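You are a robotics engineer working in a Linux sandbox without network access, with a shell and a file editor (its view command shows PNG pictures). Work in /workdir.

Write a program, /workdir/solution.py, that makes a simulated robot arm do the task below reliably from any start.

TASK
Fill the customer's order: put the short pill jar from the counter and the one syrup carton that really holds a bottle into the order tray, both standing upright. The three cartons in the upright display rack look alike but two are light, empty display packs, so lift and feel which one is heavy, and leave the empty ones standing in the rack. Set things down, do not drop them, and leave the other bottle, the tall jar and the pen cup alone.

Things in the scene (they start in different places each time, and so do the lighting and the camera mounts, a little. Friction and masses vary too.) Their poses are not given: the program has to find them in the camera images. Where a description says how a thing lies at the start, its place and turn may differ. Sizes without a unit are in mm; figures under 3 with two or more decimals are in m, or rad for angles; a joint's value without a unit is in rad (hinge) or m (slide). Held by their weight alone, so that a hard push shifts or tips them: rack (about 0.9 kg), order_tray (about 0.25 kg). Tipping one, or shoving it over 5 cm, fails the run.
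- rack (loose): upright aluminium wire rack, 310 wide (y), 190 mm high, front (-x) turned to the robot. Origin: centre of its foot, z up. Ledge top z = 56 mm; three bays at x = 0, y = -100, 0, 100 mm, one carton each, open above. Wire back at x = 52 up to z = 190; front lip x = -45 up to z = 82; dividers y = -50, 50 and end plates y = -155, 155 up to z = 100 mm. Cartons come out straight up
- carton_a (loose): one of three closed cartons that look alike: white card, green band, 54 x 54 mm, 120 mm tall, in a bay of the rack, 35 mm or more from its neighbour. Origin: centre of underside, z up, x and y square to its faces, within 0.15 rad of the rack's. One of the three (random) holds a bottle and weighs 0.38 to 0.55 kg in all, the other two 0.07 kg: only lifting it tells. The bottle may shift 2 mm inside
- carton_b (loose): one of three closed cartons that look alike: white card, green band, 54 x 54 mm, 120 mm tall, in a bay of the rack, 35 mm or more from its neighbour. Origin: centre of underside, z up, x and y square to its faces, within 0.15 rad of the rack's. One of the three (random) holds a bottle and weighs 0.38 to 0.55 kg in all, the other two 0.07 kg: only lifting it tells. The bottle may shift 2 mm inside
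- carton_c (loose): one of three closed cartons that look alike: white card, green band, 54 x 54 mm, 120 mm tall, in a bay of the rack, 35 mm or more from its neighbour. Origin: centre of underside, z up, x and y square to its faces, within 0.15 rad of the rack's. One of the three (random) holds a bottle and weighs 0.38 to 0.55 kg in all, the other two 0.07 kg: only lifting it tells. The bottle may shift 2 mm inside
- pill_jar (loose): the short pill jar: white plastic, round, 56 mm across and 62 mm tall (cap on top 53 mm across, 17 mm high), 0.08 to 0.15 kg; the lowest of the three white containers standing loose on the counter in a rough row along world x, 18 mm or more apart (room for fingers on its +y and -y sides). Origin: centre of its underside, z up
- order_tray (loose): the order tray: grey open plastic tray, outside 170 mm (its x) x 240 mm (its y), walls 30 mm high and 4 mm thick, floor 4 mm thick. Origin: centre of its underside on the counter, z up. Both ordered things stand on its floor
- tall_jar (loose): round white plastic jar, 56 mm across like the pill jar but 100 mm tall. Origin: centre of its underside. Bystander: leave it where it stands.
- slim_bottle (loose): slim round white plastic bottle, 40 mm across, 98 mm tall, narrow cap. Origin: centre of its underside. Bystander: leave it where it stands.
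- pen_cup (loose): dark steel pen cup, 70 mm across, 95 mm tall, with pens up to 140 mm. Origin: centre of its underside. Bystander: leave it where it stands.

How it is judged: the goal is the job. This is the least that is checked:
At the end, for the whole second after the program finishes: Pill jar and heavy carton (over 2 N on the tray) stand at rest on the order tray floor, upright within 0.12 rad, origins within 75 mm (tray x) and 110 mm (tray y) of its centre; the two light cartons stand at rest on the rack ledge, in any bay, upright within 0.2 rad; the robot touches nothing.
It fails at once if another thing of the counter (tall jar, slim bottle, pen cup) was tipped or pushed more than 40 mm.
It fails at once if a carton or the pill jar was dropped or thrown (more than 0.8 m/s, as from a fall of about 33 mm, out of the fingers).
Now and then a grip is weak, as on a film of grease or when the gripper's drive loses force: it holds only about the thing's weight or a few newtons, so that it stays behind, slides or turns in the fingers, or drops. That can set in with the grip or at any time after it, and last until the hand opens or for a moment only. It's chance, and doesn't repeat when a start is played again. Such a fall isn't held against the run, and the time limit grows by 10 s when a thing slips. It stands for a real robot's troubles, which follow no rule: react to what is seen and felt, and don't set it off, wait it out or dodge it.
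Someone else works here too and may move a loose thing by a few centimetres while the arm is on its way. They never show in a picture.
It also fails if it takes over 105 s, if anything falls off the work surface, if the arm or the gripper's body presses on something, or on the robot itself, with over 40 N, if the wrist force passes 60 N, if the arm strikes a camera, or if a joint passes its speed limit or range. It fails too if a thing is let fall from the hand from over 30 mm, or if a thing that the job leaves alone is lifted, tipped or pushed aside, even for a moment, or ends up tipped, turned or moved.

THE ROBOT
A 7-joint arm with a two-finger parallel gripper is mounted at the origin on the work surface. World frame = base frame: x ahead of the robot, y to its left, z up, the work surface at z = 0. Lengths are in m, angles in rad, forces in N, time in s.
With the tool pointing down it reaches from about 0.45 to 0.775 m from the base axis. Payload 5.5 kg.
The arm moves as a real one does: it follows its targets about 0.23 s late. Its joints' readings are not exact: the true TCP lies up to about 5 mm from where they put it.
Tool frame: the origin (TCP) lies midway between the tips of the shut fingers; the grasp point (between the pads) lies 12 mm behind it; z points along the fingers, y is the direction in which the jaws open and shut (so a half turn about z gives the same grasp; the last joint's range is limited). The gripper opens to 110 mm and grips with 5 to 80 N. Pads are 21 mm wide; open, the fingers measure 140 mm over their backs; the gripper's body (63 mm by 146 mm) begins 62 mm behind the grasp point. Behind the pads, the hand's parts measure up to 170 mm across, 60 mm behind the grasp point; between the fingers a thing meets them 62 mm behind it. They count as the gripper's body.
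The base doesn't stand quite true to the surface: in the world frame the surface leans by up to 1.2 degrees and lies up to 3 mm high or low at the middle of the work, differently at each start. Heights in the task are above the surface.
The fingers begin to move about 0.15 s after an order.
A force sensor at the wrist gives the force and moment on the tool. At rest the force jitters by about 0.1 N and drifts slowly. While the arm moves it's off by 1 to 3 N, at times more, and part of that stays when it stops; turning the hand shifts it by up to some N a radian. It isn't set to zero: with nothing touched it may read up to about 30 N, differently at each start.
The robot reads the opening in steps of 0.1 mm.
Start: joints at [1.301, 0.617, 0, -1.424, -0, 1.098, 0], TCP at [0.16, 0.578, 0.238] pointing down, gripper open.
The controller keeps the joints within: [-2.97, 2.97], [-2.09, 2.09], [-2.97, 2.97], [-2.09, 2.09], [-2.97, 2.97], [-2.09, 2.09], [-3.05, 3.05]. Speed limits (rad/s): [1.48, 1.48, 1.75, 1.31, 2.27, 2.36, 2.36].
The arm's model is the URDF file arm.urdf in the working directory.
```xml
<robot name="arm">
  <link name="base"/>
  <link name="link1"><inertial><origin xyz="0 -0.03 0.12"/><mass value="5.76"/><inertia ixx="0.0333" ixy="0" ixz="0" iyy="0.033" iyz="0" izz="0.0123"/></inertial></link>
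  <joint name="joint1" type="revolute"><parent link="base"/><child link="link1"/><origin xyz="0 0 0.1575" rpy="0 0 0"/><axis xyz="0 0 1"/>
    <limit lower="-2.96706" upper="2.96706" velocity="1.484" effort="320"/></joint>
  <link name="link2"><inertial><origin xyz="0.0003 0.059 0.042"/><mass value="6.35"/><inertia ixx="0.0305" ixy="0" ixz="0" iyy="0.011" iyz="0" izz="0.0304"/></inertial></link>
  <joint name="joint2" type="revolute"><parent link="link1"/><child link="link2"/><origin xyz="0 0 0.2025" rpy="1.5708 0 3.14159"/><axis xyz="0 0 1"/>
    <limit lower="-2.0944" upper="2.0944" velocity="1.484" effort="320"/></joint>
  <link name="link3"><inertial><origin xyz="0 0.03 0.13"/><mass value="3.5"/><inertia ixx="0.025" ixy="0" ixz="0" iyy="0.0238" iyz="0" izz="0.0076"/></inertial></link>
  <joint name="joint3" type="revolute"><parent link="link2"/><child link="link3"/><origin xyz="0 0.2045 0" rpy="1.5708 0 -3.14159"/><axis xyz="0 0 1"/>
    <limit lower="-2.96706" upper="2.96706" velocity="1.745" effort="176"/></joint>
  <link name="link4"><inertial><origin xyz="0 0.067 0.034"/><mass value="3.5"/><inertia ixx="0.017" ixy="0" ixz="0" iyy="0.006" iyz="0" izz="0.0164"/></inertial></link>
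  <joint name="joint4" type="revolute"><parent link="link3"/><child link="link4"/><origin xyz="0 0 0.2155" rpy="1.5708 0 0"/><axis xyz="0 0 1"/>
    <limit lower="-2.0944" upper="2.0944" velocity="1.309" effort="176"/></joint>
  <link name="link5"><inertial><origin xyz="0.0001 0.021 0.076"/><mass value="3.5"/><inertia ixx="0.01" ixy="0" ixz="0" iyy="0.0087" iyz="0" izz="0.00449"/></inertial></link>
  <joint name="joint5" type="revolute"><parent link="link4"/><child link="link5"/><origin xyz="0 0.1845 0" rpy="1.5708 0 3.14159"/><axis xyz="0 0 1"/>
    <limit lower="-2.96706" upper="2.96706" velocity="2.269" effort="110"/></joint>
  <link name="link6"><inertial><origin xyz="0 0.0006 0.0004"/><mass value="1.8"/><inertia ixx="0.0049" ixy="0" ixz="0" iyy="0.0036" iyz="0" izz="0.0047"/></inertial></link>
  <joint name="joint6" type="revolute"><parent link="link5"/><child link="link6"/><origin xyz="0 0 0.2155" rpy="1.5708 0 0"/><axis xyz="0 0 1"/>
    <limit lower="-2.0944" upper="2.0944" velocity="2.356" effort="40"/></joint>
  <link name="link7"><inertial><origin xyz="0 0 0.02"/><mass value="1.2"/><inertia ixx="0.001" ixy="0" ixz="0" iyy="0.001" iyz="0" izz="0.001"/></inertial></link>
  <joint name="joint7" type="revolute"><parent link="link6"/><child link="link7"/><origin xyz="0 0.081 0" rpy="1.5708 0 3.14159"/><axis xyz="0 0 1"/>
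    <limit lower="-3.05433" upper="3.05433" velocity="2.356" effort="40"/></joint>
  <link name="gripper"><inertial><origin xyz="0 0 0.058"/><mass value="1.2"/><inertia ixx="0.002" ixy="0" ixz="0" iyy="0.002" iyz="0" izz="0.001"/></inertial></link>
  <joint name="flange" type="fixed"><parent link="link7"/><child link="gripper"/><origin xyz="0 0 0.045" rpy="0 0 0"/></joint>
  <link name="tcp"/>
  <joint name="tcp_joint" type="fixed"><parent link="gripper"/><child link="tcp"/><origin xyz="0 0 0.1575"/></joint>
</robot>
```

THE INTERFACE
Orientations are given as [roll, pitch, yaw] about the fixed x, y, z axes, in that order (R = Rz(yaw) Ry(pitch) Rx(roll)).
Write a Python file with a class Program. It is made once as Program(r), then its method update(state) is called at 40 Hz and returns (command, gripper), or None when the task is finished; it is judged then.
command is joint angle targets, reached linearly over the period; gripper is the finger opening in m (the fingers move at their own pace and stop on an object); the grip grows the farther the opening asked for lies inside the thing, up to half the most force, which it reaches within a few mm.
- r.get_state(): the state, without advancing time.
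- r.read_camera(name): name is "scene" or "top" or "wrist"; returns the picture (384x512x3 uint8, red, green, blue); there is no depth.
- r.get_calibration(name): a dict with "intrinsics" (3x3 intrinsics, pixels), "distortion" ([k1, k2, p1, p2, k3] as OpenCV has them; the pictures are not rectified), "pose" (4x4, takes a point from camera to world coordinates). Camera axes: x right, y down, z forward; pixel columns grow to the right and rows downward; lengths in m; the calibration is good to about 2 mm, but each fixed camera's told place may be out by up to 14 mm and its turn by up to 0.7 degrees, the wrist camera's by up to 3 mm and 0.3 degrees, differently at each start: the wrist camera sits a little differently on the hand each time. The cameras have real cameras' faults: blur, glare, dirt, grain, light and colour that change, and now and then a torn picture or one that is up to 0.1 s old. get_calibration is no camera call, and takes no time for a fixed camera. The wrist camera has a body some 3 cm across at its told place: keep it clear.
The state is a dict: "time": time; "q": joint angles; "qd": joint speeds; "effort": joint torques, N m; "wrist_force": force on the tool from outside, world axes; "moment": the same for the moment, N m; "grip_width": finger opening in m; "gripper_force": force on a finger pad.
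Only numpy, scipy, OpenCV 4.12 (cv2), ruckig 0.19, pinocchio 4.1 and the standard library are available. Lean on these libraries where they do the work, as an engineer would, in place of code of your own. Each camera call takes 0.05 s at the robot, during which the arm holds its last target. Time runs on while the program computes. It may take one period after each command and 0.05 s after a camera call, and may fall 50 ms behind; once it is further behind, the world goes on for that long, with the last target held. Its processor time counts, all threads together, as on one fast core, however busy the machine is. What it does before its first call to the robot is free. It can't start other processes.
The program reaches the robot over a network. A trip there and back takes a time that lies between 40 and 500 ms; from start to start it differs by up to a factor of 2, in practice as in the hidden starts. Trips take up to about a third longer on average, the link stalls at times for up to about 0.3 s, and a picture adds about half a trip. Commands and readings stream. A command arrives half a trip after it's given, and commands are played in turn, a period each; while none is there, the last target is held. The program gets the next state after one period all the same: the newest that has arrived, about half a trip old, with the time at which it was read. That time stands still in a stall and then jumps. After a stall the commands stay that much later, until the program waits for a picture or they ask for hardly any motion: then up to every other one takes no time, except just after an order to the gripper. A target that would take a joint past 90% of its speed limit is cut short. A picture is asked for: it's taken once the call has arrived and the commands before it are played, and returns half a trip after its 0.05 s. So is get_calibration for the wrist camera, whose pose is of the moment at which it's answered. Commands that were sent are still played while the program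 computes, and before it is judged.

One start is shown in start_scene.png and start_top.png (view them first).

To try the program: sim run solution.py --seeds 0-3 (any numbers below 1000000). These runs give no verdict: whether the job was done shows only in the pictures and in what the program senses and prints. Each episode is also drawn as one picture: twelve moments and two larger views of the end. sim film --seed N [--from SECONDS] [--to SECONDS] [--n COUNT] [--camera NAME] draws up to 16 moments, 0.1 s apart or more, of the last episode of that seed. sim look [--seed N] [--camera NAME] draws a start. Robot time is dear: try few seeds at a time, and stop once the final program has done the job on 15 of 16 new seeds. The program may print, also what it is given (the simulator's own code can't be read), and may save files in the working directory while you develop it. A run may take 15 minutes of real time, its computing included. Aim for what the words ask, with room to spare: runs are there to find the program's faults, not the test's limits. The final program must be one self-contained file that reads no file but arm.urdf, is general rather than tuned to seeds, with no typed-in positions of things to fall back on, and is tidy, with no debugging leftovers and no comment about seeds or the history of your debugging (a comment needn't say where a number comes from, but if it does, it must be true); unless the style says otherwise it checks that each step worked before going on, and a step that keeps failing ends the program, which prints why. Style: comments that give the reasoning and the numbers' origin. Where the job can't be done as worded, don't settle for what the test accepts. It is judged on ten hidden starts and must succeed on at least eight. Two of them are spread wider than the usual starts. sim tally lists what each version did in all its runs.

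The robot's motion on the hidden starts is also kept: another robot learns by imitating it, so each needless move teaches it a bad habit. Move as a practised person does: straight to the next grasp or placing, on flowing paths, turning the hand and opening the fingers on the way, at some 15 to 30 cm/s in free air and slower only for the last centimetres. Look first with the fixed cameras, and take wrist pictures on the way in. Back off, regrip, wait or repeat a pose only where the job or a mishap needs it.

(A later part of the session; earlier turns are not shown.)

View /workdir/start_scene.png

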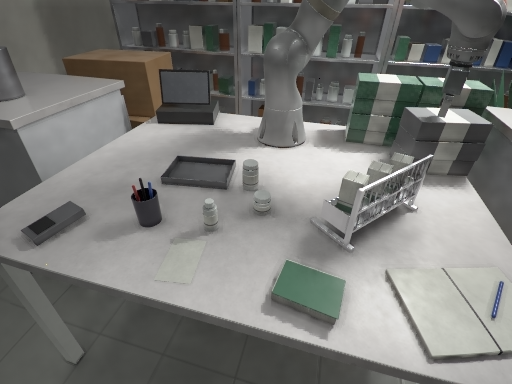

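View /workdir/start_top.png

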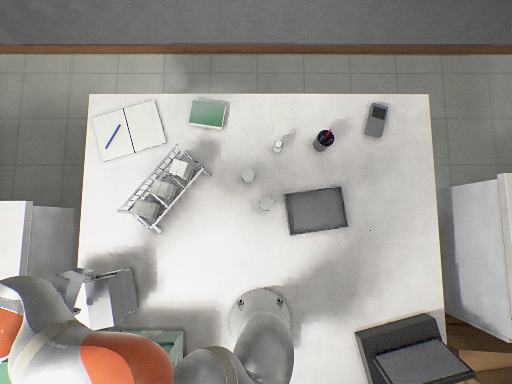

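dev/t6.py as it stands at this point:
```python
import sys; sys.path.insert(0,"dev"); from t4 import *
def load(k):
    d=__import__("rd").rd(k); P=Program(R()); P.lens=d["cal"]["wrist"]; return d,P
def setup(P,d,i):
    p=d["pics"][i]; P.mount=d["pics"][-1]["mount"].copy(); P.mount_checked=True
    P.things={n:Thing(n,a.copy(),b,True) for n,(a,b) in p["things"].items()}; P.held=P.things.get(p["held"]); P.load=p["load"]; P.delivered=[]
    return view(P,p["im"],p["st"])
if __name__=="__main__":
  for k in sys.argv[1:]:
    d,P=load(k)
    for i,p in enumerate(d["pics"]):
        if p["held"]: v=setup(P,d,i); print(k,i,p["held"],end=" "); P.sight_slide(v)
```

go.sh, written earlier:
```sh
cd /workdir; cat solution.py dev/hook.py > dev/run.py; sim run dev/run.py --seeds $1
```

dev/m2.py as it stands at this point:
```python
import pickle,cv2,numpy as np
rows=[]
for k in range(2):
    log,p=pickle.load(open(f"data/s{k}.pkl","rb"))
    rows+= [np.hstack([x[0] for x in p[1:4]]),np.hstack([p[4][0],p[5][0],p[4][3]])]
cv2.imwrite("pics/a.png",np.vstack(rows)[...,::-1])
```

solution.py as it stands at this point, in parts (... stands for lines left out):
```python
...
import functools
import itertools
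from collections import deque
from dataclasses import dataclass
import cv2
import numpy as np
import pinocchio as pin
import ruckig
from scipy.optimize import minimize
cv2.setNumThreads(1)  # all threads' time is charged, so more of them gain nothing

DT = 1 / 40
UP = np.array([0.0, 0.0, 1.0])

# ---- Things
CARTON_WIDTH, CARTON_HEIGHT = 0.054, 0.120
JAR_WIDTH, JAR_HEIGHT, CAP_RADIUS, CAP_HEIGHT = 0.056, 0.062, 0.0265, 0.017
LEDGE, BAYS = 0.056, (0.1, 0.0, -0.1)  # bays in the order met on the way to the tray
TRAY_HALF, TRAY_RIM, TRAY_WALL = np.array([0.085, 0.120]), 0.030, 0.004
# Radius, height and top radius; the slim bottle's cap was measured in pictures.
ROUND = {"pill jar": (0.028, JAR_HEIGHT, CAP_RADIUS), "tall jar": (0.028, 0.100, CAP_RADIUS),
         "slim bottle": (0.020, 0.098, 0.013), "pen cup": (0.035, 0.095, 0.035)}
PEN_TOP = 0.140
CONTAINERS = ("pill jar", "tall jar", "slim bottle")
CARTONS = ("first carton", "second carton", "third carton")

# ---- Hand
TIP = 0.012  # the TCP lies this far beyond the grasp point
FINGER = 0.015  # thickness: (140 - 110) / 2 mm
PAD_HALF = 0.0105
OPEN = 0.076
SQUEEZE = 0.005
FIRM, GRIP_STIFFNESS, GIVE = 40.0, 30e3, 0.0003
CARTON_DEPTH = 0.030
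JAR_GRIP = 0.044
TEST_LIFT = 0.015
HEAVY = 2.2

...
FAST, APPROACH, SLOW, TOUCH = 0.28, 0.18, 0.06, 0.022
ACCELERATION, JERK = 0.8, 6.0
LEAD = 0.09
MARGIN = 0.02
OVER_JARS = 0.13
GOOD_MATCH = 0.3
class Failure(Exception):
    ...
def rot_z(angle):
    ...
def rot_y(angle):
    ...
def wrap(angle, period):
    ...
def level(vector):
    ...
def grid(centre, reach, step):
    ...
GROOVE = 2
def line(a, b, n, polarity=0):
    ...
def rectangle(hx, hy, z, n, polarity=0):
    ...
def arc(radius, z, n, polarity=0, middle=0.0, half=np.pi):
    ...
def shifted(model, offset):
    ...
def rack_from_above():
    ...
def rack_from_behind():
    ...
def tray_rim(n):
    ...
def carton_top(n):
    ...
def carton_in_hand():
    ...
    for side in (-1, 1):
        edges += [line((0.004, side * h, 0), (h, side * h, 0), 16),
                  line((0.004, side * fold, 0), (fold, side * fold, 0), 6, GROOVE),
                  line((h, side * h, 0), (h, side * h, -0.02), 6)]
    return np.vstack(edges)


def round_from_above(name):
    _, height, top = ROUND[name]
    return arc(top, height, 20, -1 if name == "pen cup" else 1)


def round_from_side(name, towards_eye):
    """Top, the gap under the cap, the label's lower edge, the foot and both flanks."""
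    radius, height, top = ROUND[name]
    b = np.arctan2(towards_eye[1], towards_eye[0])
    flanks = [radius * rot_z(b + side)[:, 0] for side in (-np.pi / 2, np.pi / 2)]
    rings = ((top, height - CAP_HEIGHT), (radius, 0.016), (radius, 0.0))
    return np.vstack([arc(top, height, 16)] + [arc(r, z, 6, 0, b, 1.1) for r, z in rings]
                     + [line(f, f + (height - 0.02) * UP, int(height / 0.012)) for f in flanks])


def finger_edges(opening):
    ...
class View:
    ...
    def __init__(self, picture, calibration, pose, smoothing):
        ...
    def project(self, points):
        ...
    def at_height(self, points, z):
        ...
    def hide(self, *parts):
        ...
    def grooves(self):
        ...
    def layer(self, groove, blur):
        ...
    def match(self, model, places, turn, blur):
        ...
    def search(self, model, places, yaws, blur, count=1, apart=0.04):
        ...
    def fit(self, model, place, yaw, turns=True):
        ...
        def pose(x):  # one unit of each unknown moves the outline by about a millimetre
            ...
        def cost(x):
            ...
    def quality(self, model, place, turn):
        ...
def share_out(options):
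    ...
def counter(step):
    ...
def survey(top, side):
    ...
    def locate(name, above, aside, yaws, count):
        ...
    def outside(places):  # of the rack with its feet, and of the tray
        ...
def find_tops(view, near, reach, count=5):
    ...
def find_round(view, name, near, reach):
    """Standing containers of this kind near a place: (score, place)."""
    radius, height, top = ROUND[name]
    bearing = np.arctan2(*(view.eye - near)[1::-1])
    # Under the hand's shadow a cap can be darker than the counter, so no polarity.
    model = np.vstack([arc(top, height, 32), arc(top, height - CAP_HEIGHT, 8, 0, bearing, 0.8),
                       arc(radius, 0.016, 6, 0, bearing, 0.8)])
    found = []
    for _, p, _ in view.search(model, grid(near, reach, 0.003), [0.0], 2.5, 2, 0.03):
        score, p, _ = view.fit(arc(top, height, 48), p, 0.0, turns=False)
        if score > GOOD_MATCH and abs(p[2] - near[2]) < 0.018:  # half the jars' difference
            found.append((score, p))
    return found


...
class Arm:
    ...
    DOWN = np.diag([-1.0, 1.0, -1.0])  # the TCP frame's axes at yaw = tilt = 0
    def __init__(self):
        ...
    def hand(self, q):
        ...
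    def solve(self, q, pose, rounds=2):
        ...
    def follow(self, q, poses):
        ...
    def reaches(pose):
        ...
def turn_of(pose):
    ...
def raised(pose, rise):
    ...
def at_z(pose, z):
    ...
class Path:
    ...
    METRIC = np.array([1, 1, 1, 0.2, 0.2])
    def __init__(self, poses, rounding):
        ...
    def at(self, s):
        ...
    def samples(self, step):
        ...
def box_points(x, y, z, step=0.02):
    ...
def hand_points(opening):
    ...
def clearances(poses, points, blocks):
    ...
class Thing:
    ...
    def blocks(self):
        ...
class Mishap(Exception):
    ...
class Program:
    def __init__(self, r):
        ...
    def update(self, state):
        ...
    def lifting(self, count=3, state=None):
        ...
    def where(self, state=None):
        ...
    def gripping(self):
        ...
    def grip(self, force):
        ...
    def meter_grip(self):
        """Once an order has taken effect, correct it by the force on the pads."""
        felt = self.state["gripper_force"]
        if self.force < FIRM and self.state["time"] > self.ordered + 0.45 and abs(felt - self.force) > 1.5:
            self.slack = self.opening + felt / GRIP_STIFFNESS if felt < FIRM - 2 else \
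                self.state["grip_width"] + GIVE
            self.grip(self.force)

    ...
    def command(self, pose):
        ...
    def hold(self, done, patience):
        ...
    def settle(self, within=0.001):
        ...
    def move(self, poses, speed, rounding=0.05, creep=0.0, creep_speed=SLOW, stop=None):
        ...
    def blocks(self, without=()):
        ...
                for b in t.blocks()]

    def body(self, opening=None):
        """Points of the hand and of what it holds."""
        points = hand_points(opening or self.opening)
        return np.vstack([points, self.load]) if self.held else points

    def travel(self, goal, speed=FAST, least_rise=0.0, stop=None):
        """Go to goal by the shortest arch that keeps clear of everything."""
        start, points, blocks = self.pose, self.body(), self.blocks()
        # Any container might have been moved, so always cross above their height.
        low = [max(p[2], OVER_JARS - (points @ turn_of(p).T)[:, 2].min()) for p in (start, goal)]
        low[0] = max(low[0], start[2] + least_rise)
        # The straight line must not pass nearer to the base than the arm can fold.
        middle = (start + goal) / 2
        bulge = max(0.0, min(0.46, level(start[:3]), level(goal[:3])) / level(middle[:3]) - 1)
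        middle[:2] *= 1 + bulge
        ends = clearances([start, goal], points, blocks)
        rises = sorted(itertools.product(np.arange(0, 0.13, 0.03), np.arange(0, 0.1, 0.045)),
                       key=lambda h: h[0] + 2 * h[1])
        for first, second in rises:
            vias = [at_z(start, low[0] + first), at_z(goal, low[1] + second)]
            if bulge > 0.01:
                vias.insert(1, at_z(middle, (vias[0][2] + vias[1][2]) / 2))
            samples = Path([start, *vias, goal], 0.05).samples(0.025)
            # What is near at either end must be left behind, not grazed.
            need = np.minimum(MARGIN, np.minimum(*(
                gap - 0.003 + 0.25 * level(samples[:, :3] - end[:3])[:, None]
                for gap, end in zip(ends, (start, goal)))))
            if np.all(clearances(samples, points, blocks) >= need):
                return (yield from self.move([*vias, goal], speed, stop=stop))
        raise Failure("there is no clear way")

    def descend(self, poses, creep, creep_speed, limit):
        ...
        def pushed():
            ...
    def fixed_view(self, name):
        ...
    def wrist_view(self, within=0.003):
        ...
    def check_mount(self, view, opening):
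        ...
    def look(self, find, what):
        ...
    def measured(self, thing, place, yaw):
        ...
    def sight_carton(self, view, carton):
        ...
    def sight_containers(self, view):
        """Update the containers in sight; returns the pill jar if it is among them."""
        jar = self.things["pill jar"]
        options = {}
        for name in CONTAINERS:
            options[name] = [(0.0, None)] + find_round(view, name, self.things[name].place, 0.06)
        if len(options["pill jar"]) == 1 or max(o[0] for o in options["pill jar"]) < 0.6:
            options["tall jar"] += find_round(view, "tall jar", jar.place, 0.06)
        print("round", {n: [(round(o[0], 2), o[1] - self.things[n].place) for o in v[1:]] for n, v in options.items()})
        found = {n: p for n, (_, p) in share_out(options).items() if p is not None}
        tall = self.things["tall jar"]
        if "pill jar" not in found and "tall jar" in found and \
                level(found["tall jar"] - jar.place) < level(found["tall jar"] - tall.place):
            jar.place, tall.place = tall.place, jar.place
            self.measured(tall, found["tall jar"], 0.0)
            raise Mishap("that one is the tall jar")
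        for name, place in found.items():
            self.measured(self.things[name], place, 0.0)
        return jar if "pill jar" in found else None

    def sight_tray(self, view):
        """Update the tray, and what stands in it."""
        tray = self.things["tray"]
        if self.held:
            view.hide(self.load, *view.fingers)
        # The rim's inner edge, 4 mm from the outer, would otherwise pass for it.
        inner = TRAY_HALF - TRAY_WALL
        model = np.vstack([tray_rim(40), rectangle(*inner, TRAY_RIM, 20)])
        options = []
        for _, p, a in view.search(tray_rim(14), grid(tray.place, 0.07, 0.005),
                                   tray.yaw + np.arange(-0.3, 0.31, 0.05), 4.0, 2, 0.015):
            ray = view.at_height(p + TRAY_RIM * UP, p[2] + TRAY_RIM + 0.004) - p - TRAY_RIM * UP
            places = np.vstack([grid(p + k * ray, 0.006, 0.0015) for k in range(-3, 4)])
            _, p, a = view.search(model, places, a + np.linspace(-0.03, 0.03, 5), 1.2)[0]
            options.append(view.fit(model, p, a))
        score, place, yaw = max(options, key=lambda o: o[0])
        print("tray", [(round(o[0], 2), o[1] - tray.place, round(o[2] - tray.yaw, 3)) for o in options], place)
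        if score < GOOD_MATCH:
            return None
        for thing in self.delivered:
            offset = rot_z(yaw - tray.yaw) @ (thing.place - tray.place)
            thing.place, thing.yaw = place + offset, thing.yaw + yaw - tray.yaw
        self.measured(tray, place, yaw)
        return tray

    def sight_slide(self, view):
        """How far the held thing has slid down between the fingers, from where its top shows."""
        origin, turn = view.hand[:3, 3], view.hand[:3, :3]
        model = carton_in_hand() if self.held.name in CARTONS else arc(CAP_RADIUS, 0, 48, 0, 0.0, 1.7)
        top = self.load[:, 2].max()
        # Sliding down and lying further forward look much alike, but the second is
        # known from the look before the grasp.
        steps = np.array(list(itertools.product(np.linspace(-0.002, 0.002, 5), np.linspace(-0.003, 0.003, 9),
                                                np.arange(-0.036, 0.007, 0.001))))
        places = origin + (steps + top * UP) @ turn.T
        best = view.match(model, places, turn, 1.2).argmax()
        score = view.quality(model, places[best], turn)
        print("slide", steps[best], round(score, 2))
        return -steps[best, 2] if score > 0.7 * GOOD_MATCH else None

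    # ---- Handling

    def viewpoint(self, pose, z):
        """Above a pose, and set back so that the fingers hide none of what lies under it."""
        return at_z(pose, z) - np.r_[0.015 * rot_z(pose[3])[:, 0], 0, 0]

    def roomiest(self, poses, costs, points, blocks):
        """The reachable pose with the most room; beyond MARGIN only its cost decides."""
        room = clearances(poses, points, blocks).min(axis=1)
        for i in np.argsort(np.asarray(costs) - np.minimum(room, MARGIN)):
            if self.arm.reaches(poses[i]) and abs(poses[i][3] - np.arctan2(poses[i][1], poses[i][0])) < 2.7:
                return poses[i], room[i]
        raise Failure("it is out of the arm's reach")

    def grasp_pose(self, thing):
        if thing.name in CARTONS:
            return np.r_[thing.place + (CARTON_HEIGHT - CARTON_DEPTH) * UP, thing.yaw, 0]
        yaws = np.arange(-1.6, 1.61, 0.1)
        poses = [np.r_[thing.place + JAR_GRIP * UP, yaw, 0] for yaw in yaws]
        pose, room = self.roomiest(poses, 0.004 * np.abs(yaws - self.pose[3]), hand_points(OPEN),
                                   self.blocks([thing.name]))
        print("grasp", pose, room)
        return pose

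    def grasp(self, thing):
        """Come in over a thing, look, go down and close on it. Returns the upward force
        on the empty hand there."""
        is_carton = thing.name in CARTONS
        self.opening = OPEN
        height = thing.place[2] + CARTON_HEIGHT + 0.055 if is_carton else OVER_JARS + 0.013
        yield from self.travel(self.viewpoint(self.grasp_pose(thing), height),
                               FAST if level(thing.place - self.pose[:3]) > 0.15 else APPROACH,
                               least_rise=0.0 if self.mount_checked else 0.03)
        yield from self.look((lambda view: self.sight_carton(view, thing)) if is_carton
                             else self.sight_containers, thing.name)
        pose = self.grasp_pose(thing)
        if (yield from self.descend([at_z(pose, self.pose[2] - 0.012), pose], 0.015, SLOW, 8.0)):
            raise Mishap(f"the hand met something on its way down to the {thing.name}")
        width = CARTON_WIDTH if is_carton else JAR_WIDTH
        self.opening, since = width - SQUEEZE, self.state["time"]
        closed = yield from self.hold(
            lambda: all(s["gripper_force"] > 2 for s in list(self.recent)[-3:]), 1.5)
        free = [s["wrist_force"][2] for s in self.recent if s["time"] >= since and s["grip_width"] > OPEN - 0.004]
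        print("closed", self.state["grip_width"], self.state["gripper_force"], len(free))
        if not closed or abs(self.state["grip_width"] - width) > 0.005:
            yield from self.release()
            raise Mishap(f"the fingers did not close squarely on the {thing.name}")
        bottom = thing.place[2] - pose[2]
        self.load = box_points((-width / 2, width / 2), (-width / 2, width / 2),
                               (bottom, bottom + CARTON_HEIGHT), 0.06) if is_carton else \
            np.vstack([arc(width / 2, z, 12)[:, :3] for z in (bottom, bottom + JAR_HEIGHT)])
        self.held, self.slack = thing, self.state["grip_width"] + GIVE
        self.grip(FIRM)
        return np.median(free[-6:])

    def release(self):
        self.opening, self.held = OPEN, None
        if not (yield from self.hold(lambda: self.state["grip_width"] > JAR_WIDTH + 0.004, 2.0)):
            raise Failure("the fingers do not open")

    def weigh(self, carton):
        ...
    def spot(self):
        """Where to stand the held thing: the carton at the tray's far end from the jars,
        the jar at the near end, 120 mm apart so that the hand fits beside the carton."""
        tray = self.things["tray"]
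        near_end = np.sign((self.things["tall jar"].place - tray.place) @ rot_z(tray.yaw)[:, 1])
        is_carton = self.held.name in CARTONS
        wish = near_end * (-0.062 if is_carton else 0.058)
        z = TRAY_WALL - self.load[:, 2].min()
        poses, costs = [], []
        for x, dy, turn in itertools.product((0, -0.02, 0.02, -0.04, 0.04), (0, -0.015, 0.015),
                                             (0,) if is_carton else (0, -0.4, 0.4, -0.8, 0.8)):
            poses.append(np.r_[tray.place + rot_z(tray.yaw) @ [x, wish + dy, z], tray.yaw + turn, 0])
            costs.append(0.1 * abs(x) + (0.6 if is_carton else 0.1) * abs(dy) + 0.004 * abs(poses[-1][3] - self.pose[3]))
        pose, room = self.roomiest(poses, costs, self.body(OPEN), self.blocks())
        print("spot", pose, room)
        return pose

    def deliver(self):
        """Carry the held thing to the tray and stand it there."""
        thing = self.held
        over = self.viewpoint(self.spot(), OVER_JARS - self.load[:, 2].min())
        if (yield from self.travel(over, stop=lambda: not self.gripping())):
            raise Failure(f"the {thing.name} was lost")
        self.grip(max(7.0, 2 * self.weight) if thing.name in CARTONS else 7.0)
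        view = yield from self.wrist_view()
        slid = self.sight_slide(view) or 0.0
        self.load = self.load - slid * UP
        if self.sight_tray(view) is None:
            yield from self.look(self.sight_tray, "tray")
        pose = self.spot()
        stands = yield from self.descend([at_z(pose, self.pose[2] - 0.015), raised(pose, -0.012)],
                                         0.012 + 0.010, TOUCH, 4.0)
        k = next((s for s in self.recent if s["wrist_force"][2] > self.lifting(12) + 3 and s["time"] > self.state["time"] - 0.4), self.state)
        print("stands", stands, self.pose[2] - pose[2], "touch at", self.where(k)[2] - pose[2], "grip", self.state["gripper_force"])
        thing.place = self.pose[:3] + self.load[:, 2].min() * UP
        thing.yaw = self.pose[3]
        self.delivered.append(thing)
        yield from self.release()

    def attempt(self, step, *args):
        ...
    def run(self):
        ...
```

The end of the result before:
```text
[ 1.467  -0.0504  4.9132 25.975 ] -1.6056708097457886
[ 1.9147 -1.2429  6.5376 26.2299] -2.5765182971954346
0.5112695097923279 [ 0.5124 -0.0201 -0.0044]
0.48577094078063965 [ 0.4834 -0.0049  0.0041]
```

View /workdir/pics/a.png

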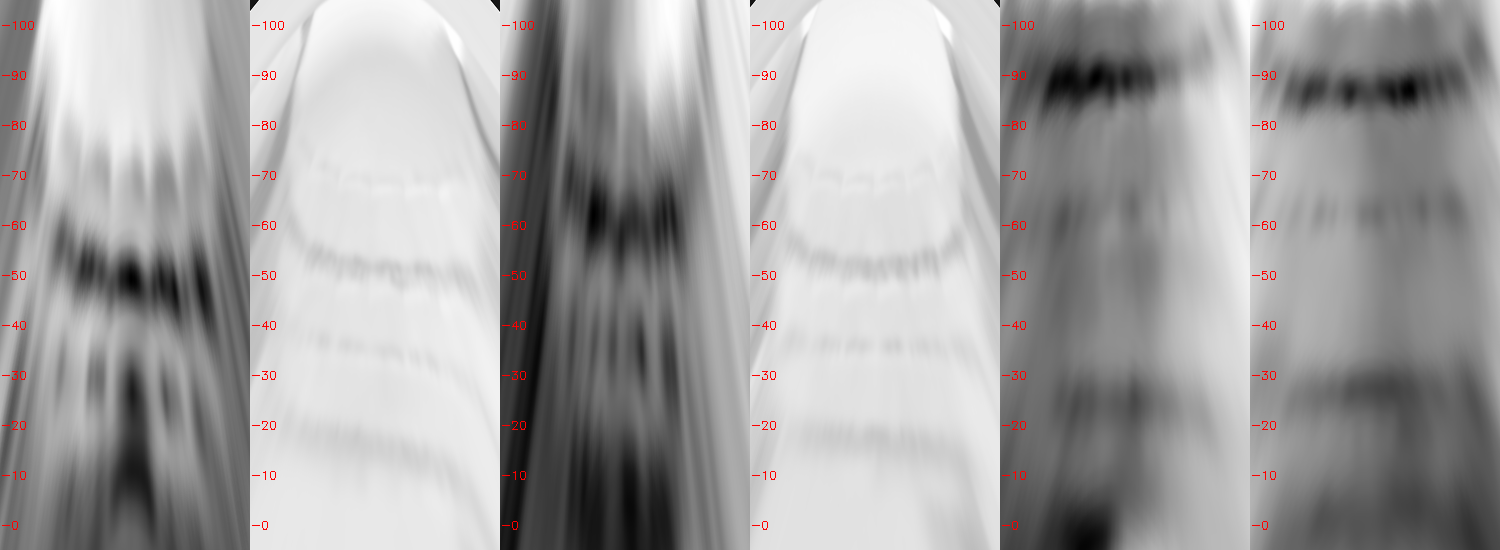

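```bash
cd /workdir; python3 - <<'E'
s=open("solution.py").read()
def rep(a,b,n=1):
    global s
    assert s.count(a)>=1,a
    s=s.replace(a,b)
rep("0.056, 0.062, 0.0265, 0.017","0.056, 0.062, 0.0258, 0.017")
rep("0.098, 0.013)","0.098, 0.0125)")
rep("(radius, 0.016), (radius, 0.0))","(radius, 0.25 * height), (radius, 0.0))")
a=s.index("    model = np.vstack([arc(top, height, 32)"); b=s.index("        if score > GOOD_MATCH and abs(p[2]")
s=s[:a]+'''    cap = [arc(top, height, 48), arc(top + 0.0005, height - CAP_HEIGHT, 14, GROOVE, bearing, 0.9)]
    label = [arc(radius, share * height, 5, GROOVE, bearing, 0.8) for share in (0.25, 0.6)]
    found = []
    for _, p, _ in view.search(np.vstack(cap + label)[::2], grid(near, reach, 0.0025), [0.0], 2.5, 3, 0.008):
        score, p, _ = view.fit(np.vstack(cap), p, 0.0, turns=False)
'''+s[b:]
rep('''        options = {}
        for name in CONTAINERS:
            options[name] = [(0.0, None)] + find_round(view, name, self.things[name].place, 0.06)
''','''        options = {"pill jar": [(0.0, None)] + find_round(view, "pill jar", jar.place, 0.065)}
        for name in CONTAINERS[1:]:  # often half hidden: it takes a clear match to move them
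            options[name] = [(0.45, None)] + find_round(view, name, self.things[name].place, 0.03)
''')
rep('''        for thing in self.delivered:
''','''        for thing in self.delivered if level(place - tray.place) > 0.012 else ():
''')
rep('''        self.measured(tray, place, yaw)
''','''        if self.delivered:  # its height has been felt
            place[2] = tray.place[2]
        self.measured(tray, place, yaw)
''')
rep("over = self.viewpoint(self.spot(), OVER_JARS - self.load[:, 2].min())","over = at_z(self.spot(), OVER_JARS - self.load[:, 2].min())")
rep("def roomiest(self, poses, costs, points, blocks):","def roomiest(self, poses, costs, points, blocks, enough):")
rep("np.minimum(room, MARGIN)","np.minimum(room, enough)")
rep("self.blocks([thing.name]))","self.blocks([thing.name]), 0.015)")
rep("self.body(OPEN), self.blocks())","self.body(LET_GO), self.blocks(), 0.009)")
rep("(-0.062 if is_carton else 0.058)","(-0.066 if is_carton else 0.058)")
rep("self.opening, self.held = OPEN, None","self.opening, self.held = LET_GO, None")
rep("OPEN = 0.076\n","OPEN, LET_GO = 0.076, 0.068\n")
rep('''        self.opening = OPEN
        height''','''        height''')
rep("least_rise=0.0 if self.mount_checked else 0.03)","least_rise=0.0 if self.mount_checked else 0.03, opening=OPEN)")
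rep("def travel(self, goal, speed=FAST, least_rise=0.0, stop=None):","def travel(self, goal, speed=FAST, least_rise=0.0, stop=None, opening=None):")
rep("start, points, blocks = self.pose, self.body(), self.blocks()","start, points, blocks = self.pose, self.body(opening), self.blocks()")
rep('''                return (yield from self.move([*vias, goal], speed, stop=stop))
''','''                def on_the_way():
                    if opening and self.pose[2] > min(start[2] + 0.02, low[0] - 0.005):
                        self.opening = opening
                    return stop and stop()
                return (yield from self.move([*vias, goal], speed, stop=on_the_way))
''')
rep('''raised(pose, -0.012)],
                                         0.012 + 0.010''','''raised(pose, -0.02)],
                                         0.02 + 0.009''')
rep('''        thing.place = self.pose[:3] + self.load[:, 2].min() * UP
''','''        thing.place = self.where(k) + self.load[:, 2].min() * UP
        if stands:
            self.things["tray"].place[2] = thing.place[2] - TRAY_WALL
''')
rep("if self.force < FIRM and self.state[\"time\"] > self.ordered + 0.45 and abs(felt - self.force) > 1.5:","if self.force < FIRM and self.state[\"time\"] > self.ordered + 0.5 and abs(felt - self.force) > 2.5:")
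open("solution.py","w").write(s)
E
bash dev/go.sh 10-15 | grep -vE "closed|mount"
```

```text
seed 10: ran (23.91 s, 0.45 s of it while the program computed)
  peaks (forces smoothed over 0.04 s; joint_speed as a share of its limit): {'wrist_N': 20.58, 'joint_speed': 0.4}
  printed:
    log 8
    2.81 tops [(0.75, ([-0.0024,  0.0031,  0.0056]), (-0.07))]
    5.50 slide [ 0.     -0.0007  0.    ] 0.4
    5.97 first carton: 5.0 N
    5.97 spot [ 0.5313 -0.3698  0.094   0.0567  0.    ] 0.015000014
    10.03 slide [0.    0.    0.001] 0.4
    10.03 tray [(0.67, ([ 0.0135, -0.0096, -0.0001]), (0.024)), (0.73, ([ 0.0062, -0.0065, -0.0095]), (0.016))] [ 0.5337 -0.3104 -0.0095]
    10.03 spot [ 0.5386 -0.3762  0.0835  0.0729  0.    ] 0.022999978
    11.80 stands True 0.0019699543199206554 touch at 0.009492756943375244 grip 7.9350728541612625
    12.12 grasp [ 0.6307  0.0018  0.044  -0.7     0.    ] 0.015765741
    14.64 round {'pill jar': [(0.7, ([ 0.0056,  0.0014, -0.0003])), (0.32, ([ 0.0102, -0.0033, -0.008 ])), (0.7, ([ 0.0055,  0.0014, -0.0004]))], 'tall jar': [(0.63, ([ 0.0055,  0.0023, -0.0003]))], 'slim bottle': []}
    14.64 grasp [ 0.6362  0.0032  0.0437 -0.7     0.    ] 0.023171138
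    16.66 spot [ 0.5295 -0.2526  0.048  -0.7271  0.    ] 0.016329138
    18.72 slide [0.    0.    0.001] 0.81
    18.72 tray [(0.57, ([ 0.001 ,  0.001 , -0.0127]), (0.004)), (0.6, ([-0.0005,  0.0015, -0.0118]), (-0.014))] [ 0.5332 -0.3089 -0.0118]
    18.72 spot [ 0.5298 -0.251   0.047  -0.7407  0.    ] 0.016329132
    20.82 stands True -0.007606070590439204 touch at -0.0003766475555257165 grip 8.626985102891922
seed 11: ran (34.48 s, 0.6 s of it while the program computed)
  peaks (forces smoothed over 0.04 s; joint_speed as a share of its limit): {'wrist_N': 22.74, 'joint_speed': 0.46}
  printed:
    log 7
    3.62 tops [(0.78, ([ 0.0198,  0.0033, -0.0027]), (-0.04))]
    6.53 slide [0. 0. 0.] 0.46
    6.96 first carton: 1.0 N
    9.59 tops [(0.73, ([0.0031, 0.0064, 0.0015]), (0.01))]
    12.39 slide [0.     0.0007 0.    ] 0.45
    12.85 second carton: 4.4 N
    12.85 spot [ 0.4244 -0.4219  0.094  -0.1567  0.    ] 0.014999984
    16.57 slide [0.     0.0007 0.    ] 0.51
    16.57 tray [(0.77, ([-0.0004, -0.0098, -0.001 ]), (0.018)), (0.62, ([ 0.0121, -0.0115, -0.0012]), (0.025))] [ 0.4343 -0.3664 -0.001 ]
    16.57 spot [ 0.4252 -0.4318  0.093  -0.139   0.    ] 0.023000013
    18.85 stands True -0.006325669810223991 touch at 0.002000144800858056 grip 7.9024820029735565
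    19.36 grasp [ 0.4376 -0.0276  0.044  -0.1     0.    ] 0.05099999
    21.88 round {'pill jar': [], 'tall jar': [(0.57, ([-0.1398, -0.0349, -0.0046])), (0.55, ([-0.1405, -0.0344, -0.0079]))], 'slim bottle': []}
    21.88 Trying again: that one is the tall jar.
    21.88 grasp [0.5693 0.0173 0.044  0.9    0.    ] 0.015481792
    23.82 round {'pill jar': [(0.61, ([ 0.0045,  0.0022, -0.0028]))], 'tall jar': [], 'slim bottle': []}
    23.82 grasp [0.5738 0.0195 0.0412 0.9    0.    ] 0.020020317
    26.03 spot [ 0.4424 -0.309   0.049   0.661   0.    ] 0.016329126
    28.45 slide [ 0.001  0.    -0.011] 0.73
    28.45 tray [(0.63, ([-0.0008,  0.005 ,  0.0028]), (-0.023)), (0.54, ([0.0101, 0.0039, 0.0071]), (0.038))] [ 0.4335 -0.3614  0.0038]
    28.45 spot [ 0.4428 -0.3042  0.06    0.6383  0.    ] 0.016329138
    31.14 stands True -0.019999999999999976 touch at -0.013764632318880893 grip 8.722360655665398
seed 12: ran (37.1 s, 0.56 s of it while the program computed)
  peaks (forces smoothed over 0.04 s; joint_speed as a share of its limit): {'wrist_N': 24.58, 'joint_speed': 0.48}
  printed:
    log 6
    3.14 tops [(0.71, ([-0.0035, -0.0033, -0.0016]), (0.03))]
    5.92 slide [0.    0.    0.001] 0.46
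    6.38 first carton: 0.9 N
    9.00 tops [(0.7, ([0.0049, 0.0107, 0.0014]), (-0.06))]
    11.79 slide [0. 0. 0.] 0.49
    12.27 second carton: 1.1 N
    14.97 tops [(0.69, ([-0.0005, -0.0086,  0.0019]), (-0.05))]
    17.68 slide [0. 0. 0.] 0.45
    18.13 third carton: 5.1 N
    18.13 spot [ 0.5397 -0.4119  0.094   0.11    0.    ] 0.014999997
    21.42 slide [0. 0. 0.] 0.53
    21.42 tray [(0.73, ([ 0.0111, -0.0093,  0.0061]), (0.006)), (0.72, ([ 0.0114, -0.0093,  0.006 ]), (0.003))] [ 0.5436 -0.3556  0.0061]
    21.42 spot [ 0.5512 -0.4212  0.1001  0.1161  0.    ] 0.023000007
    23.62 stands True -0.007567591858203979 touch at 0.0010921272359088185 grip 8.619150817394257
    24.00 grasp [ 0.564 -0.006  0.044  0.1    0.   ] 0.05099999
    26.44 round {'pill jar': [(0.69, ([0.0011, 0.0032, 0.004 ])), (0.68, ([0.0011, 0.0032, 0.004 ])), (0.4, ([ 0.0063,  0.0033, -0.0026]))], 'tall jar': [], 'slim bottle': []}
    26.44 grasp [ 0.5651 -0.0027  0.048   0.1     0.    ] 0.051002756
    28.62 spot [ 0.5368 -0.298   0.0552  0.1161  0.    ] 0.008999997
    30.82 slide [ 0.001  -0.0007 -0.016 ] 0.6
    30.82 tray [(0.46, ([-0.0017,  0.0113, -0.001 ]), (0.003)), (0.46, ([ 0.0005, -0.0071, -0.001 ]), (0.006))] [ 0.5441 -0.3627  0.0062]
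    30.82 spot [ 0.5352 -0.2903  0.0712  0.1217  0.    ] 0.015954062
    33.73 stands True -0.020000000000000004 touch at -0.01675252825425355 grip 9.163759276270866
seed 13: ran (34.96 s, 0.57 s of it while the program computed)
  peaks (forces smoothed over 0.04 s; joint_speed as a share of its limit): {'wrist_N': 21.58, 'joint_speed': 0.57}; upsets: ['pill_jar was moved 32 mm at 14.7 s']
  printed:
    log 5
    2.97 tops [(0.78, ([-0.012 , -0.0117,  0.0028]), (-0.04))]
    5.45 slide [0.    0.    0.001] 0.59
    5.83 first carton: 0.9 N
    8.38 tops [(0.74, ([ 0.0044,  0.0105, -0.0007]), (0.06))]
    10.88 slide [0. 0. 0.] 0.56
    11.31 second carton: 1.0 N
    13.86 tops [(0.76, ([-0.0076, -0.0061, -0.0008]), (0.04))]
    16.38 slide [-0.001  0.    -0.001] 0.56
    16.78 third carton: 5.1 N
    16.78 spot [ 0.3457 -0.2999  0.094  -0.1567  0.    ] 0.015000002
    19.98 slide [-0.001  0.     0.   ] 0.43
    19.98 tray [(0.75, ([ 0.0029,  0.0025, -0.0025]), (0.004)), (0.64, ([ 0.0006, -0.0122,  0.0047]), (0.002))] [ 0.3589 -0.2323 -0.0025]
    19.98 spot [ 0.3489 -0.2975  0.0915 -0.1527  0.    ] 0.022999994
    22.08 stands True -0.0063097714645364705 touch at 0.004127091178750597 grip 8.765707835555077
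    22.66 grasp [ 0.6635  0.0115  0.044  -0.2     0.    ] 0.023550835
    25.36 round {'pill jar': [(0.5, ([-0.0167, -0.0209, -0.0029]))], 'tall jar': [], 'slim bottle': []}
    25.36 grasp [ 0.6467 -0.0094  0.0411 -0.2     0.    ] 0.02937036
    27.52 spot [ 0.3875 -0.178   0.0496 -0.1527  0.    ] 0.009000005
    29.76 slide [0.001 0.    0.004] 0.6
    29.76 tray [(0.55, ([-0.0011, -0.0012, -0.0046]), (0.001)), (0.45, ([-0.0012,  0.0013, -0.0153]), (0.001))] [ 0.3578 -0.2335 -0.003 ]
    29.76 spot [ 0.3864 -0.1792  0.0456 -0.1516  0.    ] 0.009000005
    31.85 stands True -0.006350440592630027 touch at 0.000774552916929877 grip 8.630764111876488
seed 14: ran (34.63 s, 0.57 s of it while the program computed)
  peaks (forces smoothed over 0.04 s; joint_speed as a share of its limit): {'wrist_N': 22.49, 'joint_speed': 0.54}
  printed:
    log 9
    2.58 tops [(0.68, ([ 0.0055, -0.0022, -0.0032]), (-0.03))]
    5.10 slide [0.    0.    0.001] 0.39
    5.48 first carton: 1.2 N
    7.87 tops [(0.65, ([-0.0007, -0.0036,  0.0019]), (-0.02))]
    10.36 slide [0. 0. 0.] 0.38
    10.74 second carton: 1.0 N
    13.20 tops [(0.67, ([0.0008, 0.0005, 0.0015]), (0.01))]
    15.71 slide [0. 0. 0.] 0.43
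    16.07 third carton: 5.1 N
    16.07 spot [ 0.6011 -0.3711  0.094   0.1767  0.    ] 0.015000006
    19.67 slide [0. 0. 0.] 0.6
    19.67 tray [(0.83, ([-0.001 , -0.0111,  0.0036]), (-0.003)), (0.5, ([ 0.0135, -0.0087,  0.0042]), (0.004))] [ 0.5885 -0.3172  0.0036]
    19.67 spot [ 0.5999 -0.3822  0.0976  0.1736  0.    ] 0.022999989
    21.96 stands True -0.00851596271033199 touch at 0.0019370386289312286 grip 9.813741445541382
    22.43 grasp [ 0.531   0.0543  0.044  -0.6     0.    ] 0.017199043
    25.14 round {'pill jar': [(0.67, ([-0.0026, -0.0016, -0.0014]))], 'tall jar': [], 'slim bottle': [(0.72, ([-0.0031, -0.0025, -0.0051]))]}
    25.14 grasp [ 0.5284  0.0527  0.0426 -0.6     0.    ] 0.025466472
    27.14 spot [ 0.5785 -0.2601  0.0535 -0.6264  0.    ] 0.016329149
    29.34 slide [0.001 0.    0.002] 0.69
    29.34 tray [(0.65, ([-0.0027,  0.0016, -0.007 ]), (-0.004)), (0.46, ([-0.0119,  0.0546, -0.0071]), (-0.003))] [ 0.5858 -0.3156 -0.0015]
    29.34 spot [ 0.576  -0.2584  0.0515 -0.6303  0.    ] 0.01632913
    31.49 stands True -0.00925979408815987 touch at -0.0018502431162814859 grip 8.47855657339096
seed 15: ran (32.48 s, 0.49 s of it while the program computed)
  peaks (forces smoothed over 0.04 s; joint_speed as a share of its limit): {'wrist_N': 31.9, 'joint_speed': 0.5}
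  printed:
    log 10
    3.06 tops [(0.7, ([-0.0018,  0.0015,  0.0017]), (-0.04))]
    5.80 slide [0.001 0.    0.001] 0.35
    6.25 first carton: 0.8 N
    9.14 tops [(0.67, ([-0.0004,  0.0001, -0.0007]), (0.01))]
    12.24 slide [0. 0. 0.] 0.39
    12.70 second carton: 5.4 N
    12.70 spot [ 0.5804 -0.4381  0.094  -0.1033  0.    ] 0.015000001
    16.87 slide [ 0.     0.    -0.004] 0.7
    16.87 tray [(0.86, ([ 0.01  , -0.0155, -0.0068]), (0.008)), (0.59, ([ 0.0076, -0.0267,  0.014 ]), (0.007))] [ 0.5972 -0.388  -0.0068]
    16.87 spot [ 0.591  -0.4537  0.0912 -0.0948  0.    ] 0.022999996
    19.22 stands True -0.009571848945399544 touch at -0.001636620727546334 grip 13.839268237352371
    19.62 grasp [ 0.6372 -0.0882  0.044   0.7     0.    ] 0.016066115
    21.99 round {'pill jar': [(0.58, ([-0.0021,  0.0057, -0.0014])), (0.58, ([-0.0021,  0.0057, -0.0015]))], 'tall jar': [], 'slim bottle': [(0.82, ([-0.0016,  0.004 , -0.0056]))]}
    21.99 grasp [ 0.6351 -0.0825  0.0426  0.7     0.    ] 0.023667779
    24.27 spot [ 0.6027 -0.3303  0.0396  0.7052  0.    ] 0.01632913
    26.27 slide [ 0.     0.    -0.021] 0.61
    26.27 tray [(0.72, ([0.0001, 0.0032, 0.0027]), (-0.003)), (0.56, ([-0.001 ,  0.0067, -0.0127]), (0.029))] [ 0.5973 -0.3848 -0.0057]
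    26.27 spot [ 0.603  -0.3271  0.0606  0.7017  0.    ] 0.021655977
    29.17 stands False -0.020000000000000004 touch at -0.017046457141590532 grip 8.671571910381317
seed 10 drawn, picture: /workdir/pics/film_31_10.png
seed 11 drawn, picture: /workdir/pics/film_31_11.png
seed 12 drawn, picture: /workdir/pics/film_31_12.png
seed 13 drawn, picture: /workdir/pics/film_31_13.png
seed 14 drawn, picture: /workdir/pics/film_31_14.png
seed 15 drawn, picture: /workdir/pics/film_31_15.png
6 run
```

```bash
cd /workdir; cat > dev/t8.py <<'E'
import sys; sys.path.insert(0,"dev"); from t6 import *
import solution as S
truth={3:-7.6,4:2.7,5:1.6,6:7.2,7:1.0,8:0,9:5.5,10:-8.4}
o=[]
for k in truth:
    d,P=load(k); ids=[i for i,p in enumerate(d["pics"]) if p["held"]][-2:]
    for i in ids:
        v=setup(P,d,i); im=cv2.normalize(d["pics"][i]["im"][...,::-1].copy(),None,0,255,cv2.NORM_MINMAX); P.shifts=[];P.far_error=np.zeros(3)
        print(k,i,"true z",truth[k],end=" "); P.sight_slide(v); t0=time.process_time(); t=P.sight_tray(v); print("   t %.3f"%(time.process_time()-t0))
        draw(im,v,tray_rim(20),t.place,t.yaw,(0,0,255)); draw(im,v,rectangle(.081,.116,.004,20),t.place,t.yaw,(0,255,0)); o.append(im[:340])
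cv2.imwrite("pics/a.png",np.vstack([np.hstack(o[i:i+4]) for i in range(0,16,4)]))
E
python3 - <<'E'
s=open("solution.py").read()
s=s.replace("else arc(CAP_RADIUS, 0, 48, 0, 0.0, 1.7)","else jar_in_hand()")
s=s.replace('''def round_from_above(''','''def jar_in_hand():
    """The cap's top, about its centre, with the gap under the cap and the label's edges."""
    return np.vstack([arc(CAP_RADIUS, 0, 40, 0, 0.0, 1.7), arc(CAP_RADIUS + 0.0005, -CAP_HEIGHT, 24, GROOVE, 0.0, 1.0)]
                     + [arc(JAR_WIDTH / 2, (share - 1) * JAR_HEIGHT, 10, GROOVE, 0.0, 0.9) for share in LABEL])


def round_from_above(''')
s=s.replace("for share in (0.25, 0.6)]","for share in LABEL]").replace("PEN_TOP = 0.140\n","PEN_TOP = 0.140\nLABEL = (0.25, 0.6)\n")
open("solution.py","w").write(s)
E
python3 dev/t8.py | sed 's/array//g; s/np.float64//g'
```

View /workdir/pics/a.png

```text
3 6 true z -7.6 slide [-0.001  0.    -0.001] 0.47
tray [(0.72, ([ 0.0099, -0.0091, -0.0128]), (0.003)), (0.72, ([ 0.0099, -0.0091, -0.0129]), (0.003))] [ 0.4887 -0.3745 -0.0128]
   t 0.257
3 8 true z -7.6 slide [0.001 0.    0.004] 0.63
tray [(0.65, ([-0.0007,  0.0014, -0.004 ]), (-0.011)), (0.59, ([-0.0007,  0.0026, -0.0095]), (0.011))] [ 0.488  -0.3731 -0.0168]
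   t 0.253
4 8 true z 2.7 slide [-0.001  0.    -0.001] 0.67
tray [(0.78, ([ 0.0079, -0.01  , -0.0024]), (-0.004)), (0.81, ([ 0.0197, -0.0143,  0.0033]), (-0.002))] [ 0.5991 -0.3369  0.0033]
   t 0.254
4 10 true z 2.7 slide [0.001 0.    0.006] 0.52
tray [(0.65, ([-0.0087,  0.001 ,  0.0002]), (0.002)), (0.55, ([-0.002 ,  0.0014, -0.0144]), (0.007))] [ 0.5904 -0.3359  0.0033]
   t 0.257
5 8 true z 1.6 slide [-0.001  0.     0.   ] 0.43
tray [(0.75, ([ 0.0029,  0.0025, -0.0025]), (0.004)), (0.64, ([ 0.0006, -0.0122,  0.0047]), (0.002))] [ 0.3589 -0.2323 -0.0025]
   t 0.256
5 10 true z 1.6 slide [0.    0.    0.002] 0.69
tray [(0.55, ([-0.0011, -0.0012, -0.0046]), (0.001)), (0.45, ([-0.0012,  0.0013, -0.0153]), (0.001))] [ 0.3578 -0.2335 -0.003 ]
   t 0.282
6 8 true z 7.2 slide [0. 0. 0.] 0.53
tray [(0.73, ([ 0.0111, -0.0093,  0.0061]), (0.006)), (0.72, ([ 0.0114, -0.0093,  0.006 ]), (0.003))] [ 0.5436 -0.3556  0.0061]
   t 0.254
6 10 true z 7.2 slide [0.     0.0007 0.    ] 0.5
tray [(0.46, ([-0.0017,  0.0113, -0.001 ]), (0.003)), (0.46, ([ 0.0005, -0.0071, -0.0009]), (0.006))] [ 0.5441 -0.3627  0.0062]
   t 0.263
7 6 true z 1.0 slide [0.     0.0007 0.    ] 0.51
tray [(0.77, ([-0.0004, -0.0098, -0.001 ]), (0.018)), (0.62, ([ 0.0121, -0.0115, -0.0012]), (0.025))] [ 0.4343 -0.3664 -0.001 ]
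   t 0.223
7 9 true z 1.0 slide [0.    0.    0.001] 0.65
tray [(0.63, ([-0.0008,  0.005 ,  0.0028]), (-0.023)), (0.54, ([0.0101, 0.0039, 0.0071]), (0.038))] [ 0.4335 -0.3614  0.0038]
   t 0.226
8 4 true z 0 slide [0.    0.    0.001] 0.4
tray [(0.67, ([ 0.0135, -0.0097, -0.    ]), (0.024)), (0.73, ([ 0.0062, -0.0065, -0.0095]), (0.016))] [ 0.5338 -0.3105 -0.0095]
   t 0.238
8 6 true z 0 slide [0. 0. 0.] 0.81
tray [(0.57, ([ 0.0011,  0.001 , -0.0127]), (0.004)), (0.59, ([-0.0006,  0.0015, -0.0119]), (-0.014))] [ 0.5331 -0.3089 -0.0119]
   t 0.273
9 8 true z 5.5 slide [0. 0. 0.] 0.6
tray [(0.83, ([-0.001 , -0.0111,  0.0036]), (-0.003)), (0.5, ([ 0.0135, -0.0087,  0.0042]), (0.004))] [ 0.5885 -0.3172  0.0036]
   t 0.254
9 10 true z 5.5 slide [0.001 0.    0.004] 0.56
tray [(0.65, ([-0.0027,  0.0017, -0.007 ]), (-0.004)), (0.46, ([-0.0119,  0.0546, -0.0071]), (-0.003))] [ 0.5858 -0.3156 -0.0015]
   t 0.254
10 6 true z -8.4 slide [ 0.     0.    -0.004] 0.7
tray [(0.86, ([ 0.01  , -0.0156, -0.0068]), (0.007)), (0.59, ([ 0.0076, -0.0267,  0.014 ]), (0.007))] [ 0.5972 -0.388  -0.0068]
   t 0.227
10 8 true z -8.4 slide [0.001 0.    0.002] 0.56
tray [(0.73, ([0.0001, 0.0032, 0.0027]), (-0.003)), (0.58, ([-0.001 ,  0.0067, -0.0126]), (0.029))] [ 0.5973 -0.3848 -0.0057]
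   t 0.255
```

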